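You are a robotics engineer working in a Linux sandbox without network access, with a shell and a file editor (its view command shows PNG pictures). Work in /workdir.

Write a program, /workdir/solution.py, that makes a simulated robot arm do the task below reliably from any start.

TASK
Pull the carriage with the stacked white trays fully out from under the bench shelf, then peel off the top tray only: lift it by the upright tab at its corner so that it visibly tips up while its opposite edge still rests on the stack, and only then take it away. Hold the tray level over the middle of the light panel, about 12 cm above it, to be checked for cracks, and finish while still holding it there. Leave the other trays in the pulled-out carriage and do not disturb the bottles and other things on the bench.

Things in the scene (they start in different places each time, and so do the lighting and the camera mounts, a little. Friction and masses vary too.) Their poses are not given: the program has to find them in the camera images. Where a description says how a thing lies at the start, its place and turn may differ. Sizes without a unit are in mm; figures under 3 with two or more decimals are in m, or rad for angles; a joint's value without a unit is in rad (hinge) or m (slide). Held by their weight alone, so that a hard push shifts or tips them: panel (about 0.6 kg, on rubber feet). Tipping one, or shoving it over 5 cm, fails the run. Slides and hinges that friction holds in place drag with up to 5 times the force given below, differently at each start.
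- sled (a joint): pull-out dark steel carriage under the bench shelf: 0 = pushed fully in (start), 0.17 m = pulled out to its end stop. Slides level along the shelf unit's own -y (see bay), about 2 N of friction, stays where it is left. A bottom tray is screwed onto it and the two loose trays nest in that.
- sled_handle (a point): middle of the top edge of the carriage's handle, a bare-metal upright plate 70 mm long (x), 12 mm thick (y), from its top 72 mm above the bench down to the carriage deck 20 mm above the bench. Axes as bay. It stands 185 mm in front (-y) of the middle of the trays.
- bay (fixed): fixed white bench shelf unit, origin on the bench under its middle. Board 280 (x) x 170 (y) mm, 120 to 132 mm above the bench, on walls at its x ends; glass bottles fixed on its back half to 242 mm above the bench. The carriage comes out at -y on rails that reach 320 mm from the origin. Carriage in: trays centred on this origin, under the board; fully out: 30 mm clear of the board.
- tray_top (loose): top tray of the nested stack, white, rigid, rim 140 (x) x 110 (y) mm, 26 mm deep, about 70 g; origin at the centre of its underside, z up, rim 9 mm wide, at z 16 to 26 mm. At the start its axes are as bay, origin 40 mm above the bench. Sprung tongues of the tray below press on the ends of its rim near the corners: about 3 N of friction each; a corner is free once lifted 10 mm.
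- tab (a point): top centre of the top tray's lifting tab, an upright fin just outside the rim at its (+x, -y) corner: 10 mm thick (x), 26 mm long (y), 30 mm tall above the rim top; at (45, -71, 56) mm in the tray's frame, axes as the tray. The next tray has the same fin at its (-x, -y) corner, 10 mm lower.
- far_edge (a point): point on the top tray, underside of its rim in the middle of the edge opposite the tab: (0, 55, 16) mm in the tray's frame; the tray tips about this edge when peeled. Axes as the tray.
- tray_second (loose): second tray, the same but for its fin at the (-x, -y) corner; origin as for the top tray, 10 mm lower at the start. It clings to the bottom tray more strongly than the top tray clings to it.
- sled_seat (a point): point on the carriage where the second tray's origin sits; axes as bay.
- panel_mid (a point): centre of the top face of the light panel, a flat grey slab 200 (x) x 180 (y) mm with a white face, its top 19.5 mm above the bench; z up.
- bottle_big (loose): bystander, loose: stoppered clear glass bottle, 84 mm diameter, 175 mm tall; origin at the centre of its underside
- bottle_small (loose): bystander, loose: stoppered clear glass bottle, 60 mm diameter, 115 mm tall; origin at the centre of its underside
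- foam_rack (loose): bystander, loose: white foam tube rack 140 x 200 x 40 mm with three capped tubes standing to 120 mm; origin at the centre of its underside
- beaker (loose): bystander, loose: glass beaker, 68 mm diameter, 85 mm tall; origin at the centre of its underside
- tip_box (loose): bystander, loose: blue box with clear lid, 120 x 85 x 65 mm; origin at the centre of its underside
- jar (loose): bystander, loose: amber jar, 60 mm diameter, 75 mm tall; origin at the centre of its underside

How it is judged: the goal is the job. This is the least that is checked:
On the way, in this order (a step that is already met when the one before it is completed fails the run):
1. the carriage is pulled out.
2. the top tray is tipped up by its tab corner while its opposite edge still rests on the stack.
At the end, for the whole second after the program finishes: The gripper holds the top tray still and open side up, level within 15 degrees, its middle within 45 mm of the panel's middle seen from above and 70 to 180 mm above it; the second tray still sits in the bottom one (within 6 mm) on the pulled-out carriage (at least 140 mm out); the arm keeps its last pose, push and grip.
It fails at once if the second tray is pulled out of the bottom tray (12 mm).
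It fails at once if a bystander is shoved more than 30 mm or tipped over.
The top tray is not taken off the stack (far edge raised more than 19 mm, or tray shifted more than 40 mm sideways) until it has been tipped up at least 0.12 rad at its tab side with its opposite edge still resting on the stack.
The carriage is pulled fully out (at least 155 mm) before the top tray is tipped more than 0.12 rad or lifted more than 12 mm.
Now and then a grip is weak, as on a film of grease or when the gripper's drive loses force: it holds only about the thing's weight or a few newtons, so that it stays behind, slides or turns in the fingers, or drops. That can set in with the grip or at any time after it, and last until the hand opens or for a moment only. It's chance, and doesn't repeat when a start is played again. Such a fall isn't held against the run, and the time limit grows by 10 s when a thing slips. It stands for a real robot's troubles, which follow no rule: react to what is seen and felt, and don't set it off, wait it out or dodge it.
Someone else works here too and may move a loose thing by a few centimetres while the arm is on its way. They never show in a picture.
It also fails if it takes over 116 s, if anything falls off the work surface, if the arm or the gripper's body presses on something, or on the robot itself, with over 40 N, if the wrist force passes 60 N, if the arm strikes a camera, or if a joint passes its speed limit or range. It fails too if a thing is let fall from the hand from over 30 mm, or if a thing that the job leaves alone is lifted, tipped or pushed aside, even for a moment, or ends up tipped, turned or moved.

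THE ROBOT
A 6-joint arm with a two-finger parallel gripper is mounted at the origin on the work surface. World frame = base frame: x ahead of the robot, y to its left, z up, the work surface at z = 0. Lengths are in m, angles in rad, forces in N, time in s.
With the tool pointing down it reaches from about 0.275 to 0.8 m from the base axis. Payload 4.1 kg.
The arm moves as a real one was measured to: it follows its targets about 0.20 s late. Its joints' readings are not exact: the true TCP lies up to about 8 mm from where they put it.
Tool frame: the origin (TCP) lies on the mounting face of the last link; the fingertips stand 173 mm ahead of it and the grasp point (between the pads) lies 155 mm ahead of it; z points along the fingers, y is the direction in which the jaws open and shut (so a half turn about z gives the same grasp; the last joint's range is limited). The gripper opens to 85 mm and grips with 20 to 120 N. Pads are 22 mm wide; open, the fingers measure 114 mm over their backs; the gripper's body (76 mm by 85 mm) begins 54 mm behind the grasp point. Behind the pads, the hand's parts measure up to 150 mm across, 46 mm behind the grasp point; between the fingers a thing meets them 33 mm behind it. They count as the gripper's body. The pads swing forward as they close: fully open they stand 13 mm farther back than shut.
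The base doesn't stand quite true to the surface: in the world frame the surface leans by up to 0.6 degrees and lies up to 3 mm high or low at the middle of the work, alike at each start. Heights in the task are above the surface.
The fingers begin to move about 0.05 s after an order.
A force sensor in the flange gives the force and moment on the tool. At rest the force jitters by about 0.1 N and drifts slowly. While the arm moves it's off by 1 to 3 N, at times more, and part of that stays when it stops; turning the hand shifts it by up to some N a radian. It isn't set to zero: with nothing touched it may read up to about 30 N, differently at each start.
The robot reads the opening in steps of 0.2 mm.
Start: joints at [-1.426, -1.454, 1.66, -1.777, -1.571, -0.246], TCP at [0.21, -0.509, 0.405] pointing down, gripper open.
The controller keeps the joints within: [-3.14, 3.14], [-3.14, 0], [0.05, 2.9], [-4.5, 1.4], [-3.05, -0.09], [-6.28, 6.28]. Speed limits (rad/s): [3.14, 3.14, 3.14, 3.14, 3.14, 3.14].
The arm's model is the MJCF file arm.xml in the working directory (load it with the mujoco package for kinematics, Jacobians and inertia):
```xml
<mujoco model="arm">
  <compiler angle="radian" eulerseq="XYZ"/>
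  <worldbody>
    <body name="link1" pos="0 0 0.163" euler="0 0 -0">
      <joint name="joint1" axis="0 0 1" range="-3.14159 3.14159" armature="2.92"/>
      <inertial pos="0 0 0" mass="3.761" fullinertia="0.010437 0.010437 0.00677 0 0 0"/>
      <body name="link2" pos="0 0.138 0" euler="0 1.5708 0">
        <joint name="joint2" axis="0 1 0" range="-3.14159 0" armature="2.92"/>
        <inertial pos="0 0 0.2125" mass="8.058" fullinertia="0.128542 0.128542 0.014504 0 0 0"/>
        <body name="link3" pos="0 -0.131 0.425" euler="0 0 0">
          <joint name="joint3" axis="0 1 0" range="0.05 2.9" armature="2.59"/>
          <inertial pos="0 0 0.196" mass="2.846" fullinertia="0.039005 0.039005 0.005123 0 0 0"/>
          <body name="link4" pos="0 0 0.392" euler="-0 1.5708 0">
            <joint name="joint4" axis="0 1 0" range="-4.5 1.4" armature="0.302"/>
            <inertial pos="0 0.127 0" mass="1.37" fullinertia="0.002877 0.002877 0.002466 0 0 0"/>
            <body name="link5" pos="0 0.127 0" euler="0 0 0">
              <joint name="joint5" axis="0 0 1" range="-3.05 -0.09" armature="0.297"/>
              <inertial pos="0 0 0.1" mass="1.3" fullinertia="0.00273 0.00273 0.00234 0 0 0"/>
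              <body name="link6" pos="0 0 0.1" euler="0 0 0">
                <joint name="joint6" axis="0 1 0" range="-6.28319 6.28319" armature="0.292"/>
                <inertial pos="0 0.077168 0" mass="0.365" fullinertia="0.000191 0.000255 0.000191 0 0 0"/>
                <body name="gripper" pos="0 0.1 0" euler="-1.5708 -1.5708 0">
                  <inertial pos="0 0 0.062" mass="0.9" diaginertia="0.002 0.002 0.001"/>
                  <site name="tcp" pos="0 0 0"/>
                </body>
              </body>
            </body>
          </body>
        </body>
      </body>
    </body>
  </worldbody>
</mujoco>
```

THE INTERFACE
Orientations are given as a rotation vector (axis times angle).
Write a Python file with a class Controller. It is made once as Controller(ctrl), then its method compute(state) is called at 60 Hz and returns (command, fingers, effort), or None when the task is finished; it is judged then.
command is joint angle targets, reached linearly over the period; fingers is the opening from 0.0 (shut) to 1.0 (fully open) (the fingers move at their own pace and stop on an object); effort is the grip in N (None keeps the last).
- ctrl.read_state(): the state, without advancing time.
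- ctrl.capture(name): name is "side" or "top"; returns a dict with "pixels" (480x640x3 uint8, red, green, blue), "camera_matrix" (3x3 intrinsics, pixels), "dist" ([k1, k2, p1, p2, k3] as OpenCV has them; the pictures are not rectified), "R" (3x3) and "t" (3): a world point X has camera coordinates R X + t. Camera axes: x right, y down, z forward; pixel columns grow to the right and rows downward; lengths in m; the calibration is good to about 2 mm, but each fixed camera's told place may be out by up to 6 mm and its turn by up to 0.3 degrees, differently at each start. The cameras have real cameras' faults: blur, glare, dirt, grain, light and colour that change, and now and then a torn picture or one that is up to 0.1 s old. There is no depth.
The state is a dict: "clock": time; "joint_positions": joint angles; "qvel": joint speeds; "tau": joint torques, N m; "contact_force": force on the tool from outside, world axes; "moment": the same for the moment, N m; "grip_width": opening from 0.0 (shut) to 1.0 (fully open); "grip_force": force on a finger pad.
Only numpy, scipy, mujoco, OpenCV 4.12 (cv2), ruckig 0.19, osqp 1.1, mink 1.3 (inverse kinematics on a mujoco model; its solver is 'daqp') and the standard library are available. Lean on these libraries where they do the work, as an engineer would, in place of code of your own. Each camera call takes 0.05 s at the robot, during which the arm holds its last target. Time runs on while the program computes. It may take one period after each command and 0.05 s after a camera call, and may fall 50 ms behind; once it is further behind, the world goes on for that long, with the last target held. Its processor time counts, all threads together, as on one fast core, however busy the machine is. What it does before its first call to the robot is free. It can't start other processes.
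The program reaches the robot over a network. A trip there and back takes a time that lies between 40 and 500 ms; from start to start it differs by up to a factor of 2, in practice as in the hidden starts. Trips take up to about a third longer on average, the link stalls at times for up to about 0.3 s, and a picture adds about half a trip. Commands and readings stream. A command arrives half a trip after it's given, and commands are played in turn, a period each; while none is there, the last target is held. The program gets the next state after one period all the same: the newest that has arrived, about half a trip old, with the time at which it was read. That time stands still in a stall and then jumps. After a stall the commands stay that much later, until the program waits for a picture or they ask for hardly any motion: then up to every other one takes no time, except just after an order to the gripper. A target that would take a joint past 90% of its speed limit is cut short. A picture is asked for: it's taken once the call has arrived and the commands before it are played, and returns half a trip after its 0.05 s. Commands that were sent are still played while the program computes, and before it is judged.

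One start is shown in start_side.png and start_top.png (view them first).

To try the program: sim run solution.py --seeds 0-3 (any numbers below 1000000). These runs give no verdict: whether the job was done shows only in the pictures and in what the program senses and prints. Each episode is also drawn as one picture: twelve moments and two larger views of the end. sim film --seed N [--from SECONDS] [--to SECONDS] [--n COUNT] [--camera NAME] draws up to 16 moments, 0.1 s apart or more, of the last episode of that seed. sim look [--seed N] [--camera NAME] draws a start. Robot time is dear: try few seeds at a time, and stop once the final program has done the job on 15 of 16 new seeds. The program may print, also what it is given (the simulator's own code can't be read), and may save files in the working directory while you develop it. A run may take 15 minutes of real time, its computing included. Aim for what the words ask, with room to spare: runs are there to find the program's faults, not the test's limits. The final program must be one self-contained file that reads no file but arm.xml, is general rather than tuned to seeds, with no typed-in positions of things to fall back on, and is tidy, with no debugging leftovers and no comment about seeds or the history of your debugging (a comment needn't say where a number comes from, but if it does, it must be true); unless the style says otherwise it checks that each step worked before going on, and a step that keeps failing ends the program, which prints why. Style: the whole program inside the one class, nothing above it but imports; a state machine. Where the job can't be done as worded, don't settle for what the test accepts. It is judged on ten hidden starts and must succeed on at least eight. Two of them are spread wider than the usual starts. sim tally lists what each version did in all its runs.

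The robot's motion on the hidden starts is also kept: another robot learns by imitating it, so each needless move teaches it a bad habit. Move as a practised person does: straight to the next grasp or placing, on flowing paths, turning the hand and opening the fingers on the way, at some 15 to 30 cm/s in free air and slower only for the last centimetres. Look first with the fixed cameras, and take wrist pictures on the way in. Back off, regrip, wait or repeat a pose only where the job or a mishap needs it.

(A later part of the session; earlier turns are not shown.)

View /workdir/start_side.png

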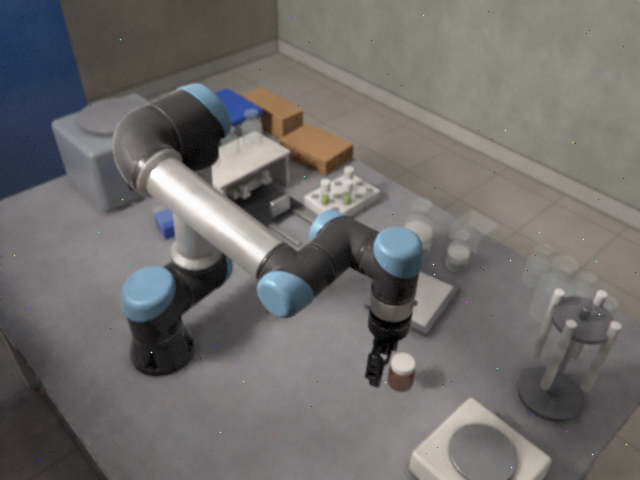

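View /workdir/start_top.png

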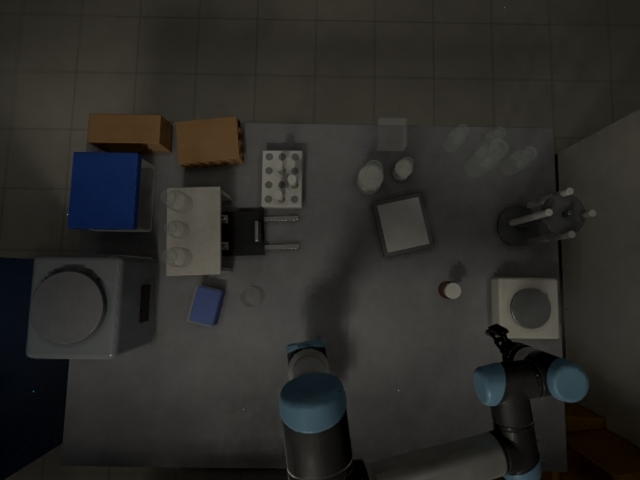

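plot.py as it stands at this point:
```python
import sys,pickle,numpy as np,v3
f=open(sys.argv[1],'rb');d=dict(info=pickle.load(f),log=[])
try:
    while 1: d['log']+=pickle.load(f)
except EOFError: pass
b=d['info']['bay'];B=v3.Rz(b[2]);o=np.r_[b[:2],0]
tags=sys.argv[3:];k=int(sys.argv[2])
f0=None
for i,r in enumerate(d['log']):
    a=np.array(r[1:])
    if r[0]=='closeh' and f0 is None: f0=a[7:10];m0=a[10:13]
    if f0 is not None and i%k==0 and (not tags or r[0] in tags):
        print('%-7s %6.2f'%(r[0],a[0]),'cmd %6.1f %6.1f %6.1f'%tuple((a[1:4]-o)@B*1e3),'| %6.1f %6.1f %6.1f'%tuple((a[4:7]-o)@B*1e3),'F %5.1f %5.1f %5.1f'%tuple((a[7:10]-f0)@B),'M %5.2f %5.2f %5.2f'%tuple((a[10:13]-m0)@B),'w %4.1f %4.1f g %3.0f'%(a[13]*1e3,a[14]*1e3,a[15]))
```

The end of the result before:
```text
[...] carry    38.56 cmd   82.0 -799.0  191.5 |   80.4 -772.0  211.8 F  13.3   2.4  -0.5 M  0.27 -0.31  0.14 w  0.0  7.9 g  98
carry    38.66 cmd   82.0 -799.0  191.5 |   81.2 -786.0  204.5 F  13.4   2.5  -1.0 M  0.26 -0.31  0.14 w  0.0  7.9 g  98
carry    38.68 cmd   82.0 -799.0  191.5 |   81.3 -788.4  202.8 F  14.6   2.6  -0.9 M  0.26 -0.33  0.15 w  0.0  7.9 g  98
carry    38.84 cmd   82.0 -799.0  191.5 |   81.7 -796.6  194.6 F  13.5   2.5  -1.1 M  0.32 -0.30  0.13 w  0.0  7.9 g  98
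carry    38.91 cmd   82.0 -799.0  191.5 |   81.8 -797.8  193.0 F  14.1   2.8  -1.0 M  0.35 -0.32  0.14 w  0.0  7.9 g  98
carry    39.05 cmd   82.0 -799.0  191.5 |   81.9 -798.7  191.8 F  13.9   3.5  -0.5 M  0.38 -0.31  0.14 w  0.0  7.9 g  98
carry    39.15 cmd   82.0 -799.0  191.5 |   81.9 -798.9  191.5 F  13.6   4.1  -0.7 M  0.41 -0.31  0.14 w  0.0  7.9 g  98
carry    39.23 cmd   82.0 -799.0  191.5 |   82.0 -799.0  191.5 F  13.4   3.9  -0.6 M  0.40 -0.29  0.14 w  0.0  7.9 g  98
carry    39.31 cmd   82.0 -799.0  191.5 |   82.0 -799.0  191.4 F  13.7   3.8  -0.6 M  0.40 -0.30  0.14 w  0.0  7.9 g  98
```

```bash
cd /workdir; python plot.py data/l_449.pkl 6 totab closet | tail -58; cat > pics.py <<'E'
import sys,pickle,numpy as np,cv2,v3
d=pickle.load(open(sys.argv[1],'rb'));T=[]
for tag,k,c,p,R,w in d['pics'][1:]:
    u=v3.proj(c,p).astype(int);h=60
    im=cv2.getRectSubPix(c['pixels'],(2*h,2*h),(float(u[0]),float(u[1]))).astype(float)
    im=(255*np.clip(im/np.percentile(im,99.5),0,1)**.7).astype(np.uint8)
    T.append(cv2.resize(im,None,fx=3.5,fy=3.5,interpolation=cv2.INTER_CUBIC))
cv2.imwrite('o.png',np.vstack([np.hstack(T[0::2]),np.hstack(T[1::2])])[...,::-1])
E
python pics.py data/e_449.pkl
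```

View /workdir/o.png

View /workdir/pics/film_15_0.png

```text
totab    17.90 cmd    4.0 -346.1  130.9 |   -0.0 -356.3   60.5 F   0.4  -0.2  -0.8 M -0.03 -0.02  0.00 w 44.0 44.0 g   0
totab    18.02 cmd   10.4 -330.0  140.6 |   -0.1 -356.3   64.3 F   0.6  -0.3  -0.8 M -0.02 -0.03  0.00 w 44.0 44.0 g   0
totab    18.12 cmd   17.6 -311.8  145.0 |   -0.1 -356.3   72.1 F   0.2   0.1  -1.5 M -0.01 -0.01  0.00 w 44.0 44.0 g   0
totab    18.22 cmd   24.9 -293.3  146.8 |    0.2 -356.1   83.6 F  -0.6  -1.3  -1.2 M -0.05  0.00  0.00 w 44.0 44.0 g   0
totab    18.28 cmd   32.2 -274.7  146.1 |    0.6 -355.6   94.1 F   1.3  -0.6  -1.1 M -0.06 -0.03  0.00 w 44.0 44.0 g   0
totab    18.38 cmd   39.3 -256.7  141.5 |    1.9 -352.8  110.0 F   1.0   0.4   1.2 M -0.08  0.03  0.01 w 44.0 44.0 g   0
totab    18.52 cmd   44.0 -244.9  127.3 |    7.1 -340.2  130.1 F   1.0   1.3   0.1 M  0.04  0.02  0.02 w 44.0 44.0 g   0
totab    18.62 cmd   44.9 -242.6  110.6 |   12.3 -326.8  138.7 F   2.8   4.9  -1.0 M  0.18  0.02  0.06 w 44.0 44.0 g   0
totab    18.73 cmd   45.0 -242.3   99.1 |   17.2 -314.2  142.8 F   5.6   4.0  -0.3 M  0.22 -0.01  0.07 w 44.0 44.0 g   0
totab    18.81 cmd   45.0 -242.3   93.4 |   21.4 -303.3  144.7 F   8.5   5.7   0.3 M  0.26 -0.07  0.09 w 44.0 44.0 g   0
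totab    18.88 cmd   45.0 -242.3   92.0 |   25.4 -293.6  145.2 F   9.0   4.9  -0.4 M  0.27 -0.10  0.10 w 44.0 44.0 g   0
totab    19.02 cmd   45.0 -242.3   92.0 |   37.2 -265.3  137.2 F  12.6   4.0   0.5 M  0.56 -0.31  0.12 w 44.0 44.0 g   0
totab    19.12 cmd   45.0 -242.3   92.0 |   41.6 -252.8  124.6 F  12.5   4.0   0.8 M  0.58 -0.29  0.13 w 44.0 44.0 g   0
totab    19.22 cmd   45.0 -242.3   92.0 |   43.8 -246.4  111.1 F  13.3   3.8   0.6 M  0.51 -0.31  0.13 w 44.0 44.0 g   0
totab    19.32 cmd   45.0 -242.3   92.0 |   44.5 -243.7  100.6 F  13.3   2.5  -1.0 M  0.45 -0.27  0.13 w 44.0 44.0 g   0
totab    19.42 cmd   45.0 -242.3   92.0 |   44.8 -242.9   95.9 F  13.7   2.8  -0.5 M  0.45 -0.28  0.13 w 44.0 44.0 g   0
totab    19.52 cmd   45.0 -242.3   92.0 |   44.9 -242.5   93.3 F  14.1   2.8  -0.0 M  0.45 -0.29  0.14 w 44.0 44.0 g   0
totab    19.62 cmd   45.0 -242.3   92.0 |   45.0 -242.4   92.5 F  14.4   3.5   0.2 M  0.46 -0.31  0.13 w 44.0 44.0 g   0
totab    19.73 cmd   45.0 -242.3   92.0 |   45.0 -242.3   92.2 F  14.1   3.3   0.6 M  0.45 -0.30  0.14 w 44.0 44.0 g   0
closet   20.82 cmd   45.0 -242.3   92.0 |   45.0 -242.3   92.0 F  14.1   3.1   0.6 M  0.46 -0.31  0.14 w 43.2 44.0 g   0
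closet   20.93 cmd   45.0 -242.3   92.0 |   45.0 -242.3   92.0 F  14.2   3.2   0.4 M  0.45 -0.30  0.14 w 41.7 44.0 g   0
closet   21.04 cmd   45.0 -242.3   92.0 |   45.0 -242.3   92.0 F  14.1   3.2   0.6 M  0.46 -0.31  0.14 w 40.2 44.0 g   0
closet   21.13 cmd   45.0 -242.3   92.0 |   45.0 -242.3   92.0 F  14.1   3.3   0.4 M  0.45 -0.30  0.14 w 38.7 44.0 g   0
closet   21.21 cmd   45.0 -242.3   92.0 |   45.0 -242.3   92.0 F  14.0   3.3   0.4 M  0.46 -0.30  0.13 w 37.2 43.2 g   0
closet   21.31 cmd   45.0 -242.3   92.0 |   45.0 -242.3   92.0 F  14.0   3.2   0.3 M  0.46 -0.31  0.13 w 35.7 41.7 g   0
closet   21.43 cmd   45.0 -242.3   92.0 |   45.0 -242.3   92.0 F  14.2   3.4   0.5 M  0.46 -0.30  0.14 w 34.2 40.7 g   0
closet   21.53 cmd   45.0 -242.3   92.0 |   45.0 -242.3   92.0 F  14.1   3.5   0.6 M  0.46 -0.30  0.13 w 32.7 39.1 g   0
closet   21.62 cmd   45.0 -242.3   92.0 |   45.0 -242.3   92.0 F  14.1   3.3   0.5 M  0.46 -0.30  0.14 w 31.2 37.6 g   0
closet   21.74 cmd   45.0 -242.3   92.0 |   45.0 -242.3   92.0 F  14.0   3.2   0.5 M  0.46 -0.30  0.14 w 29.7 36.0 g   0
closet   21.83 cmd   45.0 -242.3   92.0 |   45.0 -242.3   92.0 F  14.1   3.5   0.5 M  0.46 -0.31  0.14 w 28.2 34.6 g   0
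closet   21.93 cmd   45.0 -242.3   92.0 |   45.0 -242.3   92.0 F  14.0   3.4   0.5 M  0.46 -0.30  0.14 w 26.7 33.3 g   0
closet   22.03 cmd   45.0 -242.3   92.0 |   45.0 -242.3   92.0 F  14.2   3.4   0.6 M  0.46 -0.30  0.14 w 25.2 32.0 g   0
closet   22.14 cmd   45.0 -242.3   92.0 |   45.0 -242.3   92.0 F  14.2   3.4   0.6 M  0.45 -0.30  0.14 w 23.7 30.3 g   0
closet   22.15 cmd   45.0 -242.3   92.0 |   45.0 -242.3   92.0 F  13.9   3.5   0.4 M  0.46 -0.30  0.14 w 22.2 30.2 g   0
closet   22.15 cmd   45.0 -242.3   92.0 |   45.0 -242.3   92.0 F  13.9   3.5   0.4 M  0.46 -0.30  0.14 w 20.7 30.2 g   0
closet   22.40 cmd   45.0 -242.3   92.0 |   45.0 -242.3   92.0 F  14.0   3.4   0.5 M  0.46 -0.30  0.14 w 19.2 26.4 g   0
closet   22.49 cmd   45.0 -242.3   92.0 |   45.0 -242.3   92.0 F  14.2   3.4   0.4 M  0.46 -0.30  0.14 w 17.7 25.8 g   0
closet   22.64 cmd   45.0 -242.3   92.0 |   45.0 -242.3   92.0 F  14.1   3.4   0.5 M  0.46 -0.30  0.14 w 16.2 24.5 g   0
closet   22.73 cmd   45.0 -242.3   92.0 |   45.0 -242.3   92.0 F  14.0   3.6   0.5 M  0.45 -0.30  0.14 w 14.7 23.0 g   0
closet   22.81 cmd   45.0 -242.3   92.0 |   45.0 -242.3   92.0 F  13.9   3.3   0.5 M  0.46 -0.30  0.14 w 13.2 21.9 g   0
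closet   22.93 cmd   45.0 -242.3   92.0 |   45.0 -242.3   92.0 F  14.1   3.5   0.4 M  0.46 -0.30  0.14 w 11.7 20.1 g   0
closet   23.02 cmd   45.0 -242.3   92.0 |   45.0 -242.3   92.0 F  14.1   3.4   0.6 M  0.46 -0.30  0.15 w 10.2 18.8 g   0
closet   23.14 cmd   45.0 -242.3   92.0 |   45.0 -242.3   92.0 F  14.1   3.5   0.3 M  0.46 -0.30  0.15 w  8.7 17.0 g   0
closet   23.23 cmd   45.0 -242.3   92.0 |   45.0 -242.3   92.0 F  14.1   3.2   0.6 M  0.47 -0.30  0.14 w  7.2 15.6 g   0
closet   23.32 cmd   45.0 -242.3   92.0 |   45.0 -242.3   92.0 F  14.0   3.4   0.5 M  0.46 -0.30  0.14 w  5.7 14.3 g   0
closet   23.43 cmd   45.0 -242.3   92.0 |   45.0 -242.3   92.0 F  14.2   3.4   0.5 M  0.46 -0.30  0.13 w  4.2 12.7 g   0
closet   23.54 cmd   45.0 -242.3   92.0 |   45.0 -242.3   92.0 F  14.0   3.5   0.6 M  0.46 -0.30  0.14 w  2.7 11.0 g   0
closet   23.64 cmd   45.0 -242.3   92.0 |   45.0 -242.3   92.0 F  13.2   3.2   1.5 M  0.44 -0.41  0.18 w  1.2  9.7 g  16
closet   23.73 cmd   45.0 -242.3   92.0 |   45.1 -242.3   92.1 F  13.4   3.1   1.3 M  0.46 -0.48  0.19 w  0.0  9.6 g  20
closet   23.81 cmd   45.0 -242.3   92.0 |   45.1 -242.3   92.1 F  13.4   3.2   1.4 M  0.46 -0.47  0.18 w  0.0  9.6 g  20
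closet   23.94 cmd   45.0 -242.3   92.0 |   45.1 -242.3   92.1 F  13.7   3.3   1.5 M  0.45 -0.47  0.19 w  0.0  9.6 g  20
closet   24.04 cmd   45.0 -242.3   92.0 |   45.1 -242.3   92.1 F  13.4   3.2   1.2 M  0.46 -0.47  0.18 w  0.0  9.6 g  20
closet   24.06 cmd   45.0 -242.3   92.0 |   45.1 -242.3   92.1 F  13.5   3.1   1.2 M  0.46 -0.47  0.19 w  0.0  9.6 g  20
closet   24.06 cmd   45.0 -242.3   92.0 |   45.1 -242.3   92.1 F  13.5   3.1   1.2 M  0.46 -0.47  0.19 w  0.0  9.6 g  20
closet   24.34 cmd   45.0 -242.3   92.0 |   45.1 -242.3   92.1 F  13.5   2.9   1.2 M  0.46 -0.48  0.19 w  0.0  9.6 g  20
closet   24.41 cmd   45.0 -242.3   92.0 |   45.1 -242.3   92.1 F  13.4   3.4   1.3 M  0.46 -0.47  0.18 w  0.0  9.6 g  20
closet   24.50 cmd   45.0 -242.3   92.0 |   45.1 -242.3   92.1 F  13.5   3.0   1.2 M  0.45 -0.47  0.18 w  0.0  9.6 g  20
closet   24.62 cmd   45.0 -242.3   92.0 |   45.1 -242.3   92.1 F  13.7   3.1   1.3 M  0.46 -0.47  0.19 w  0.0  9.6 g  20
```

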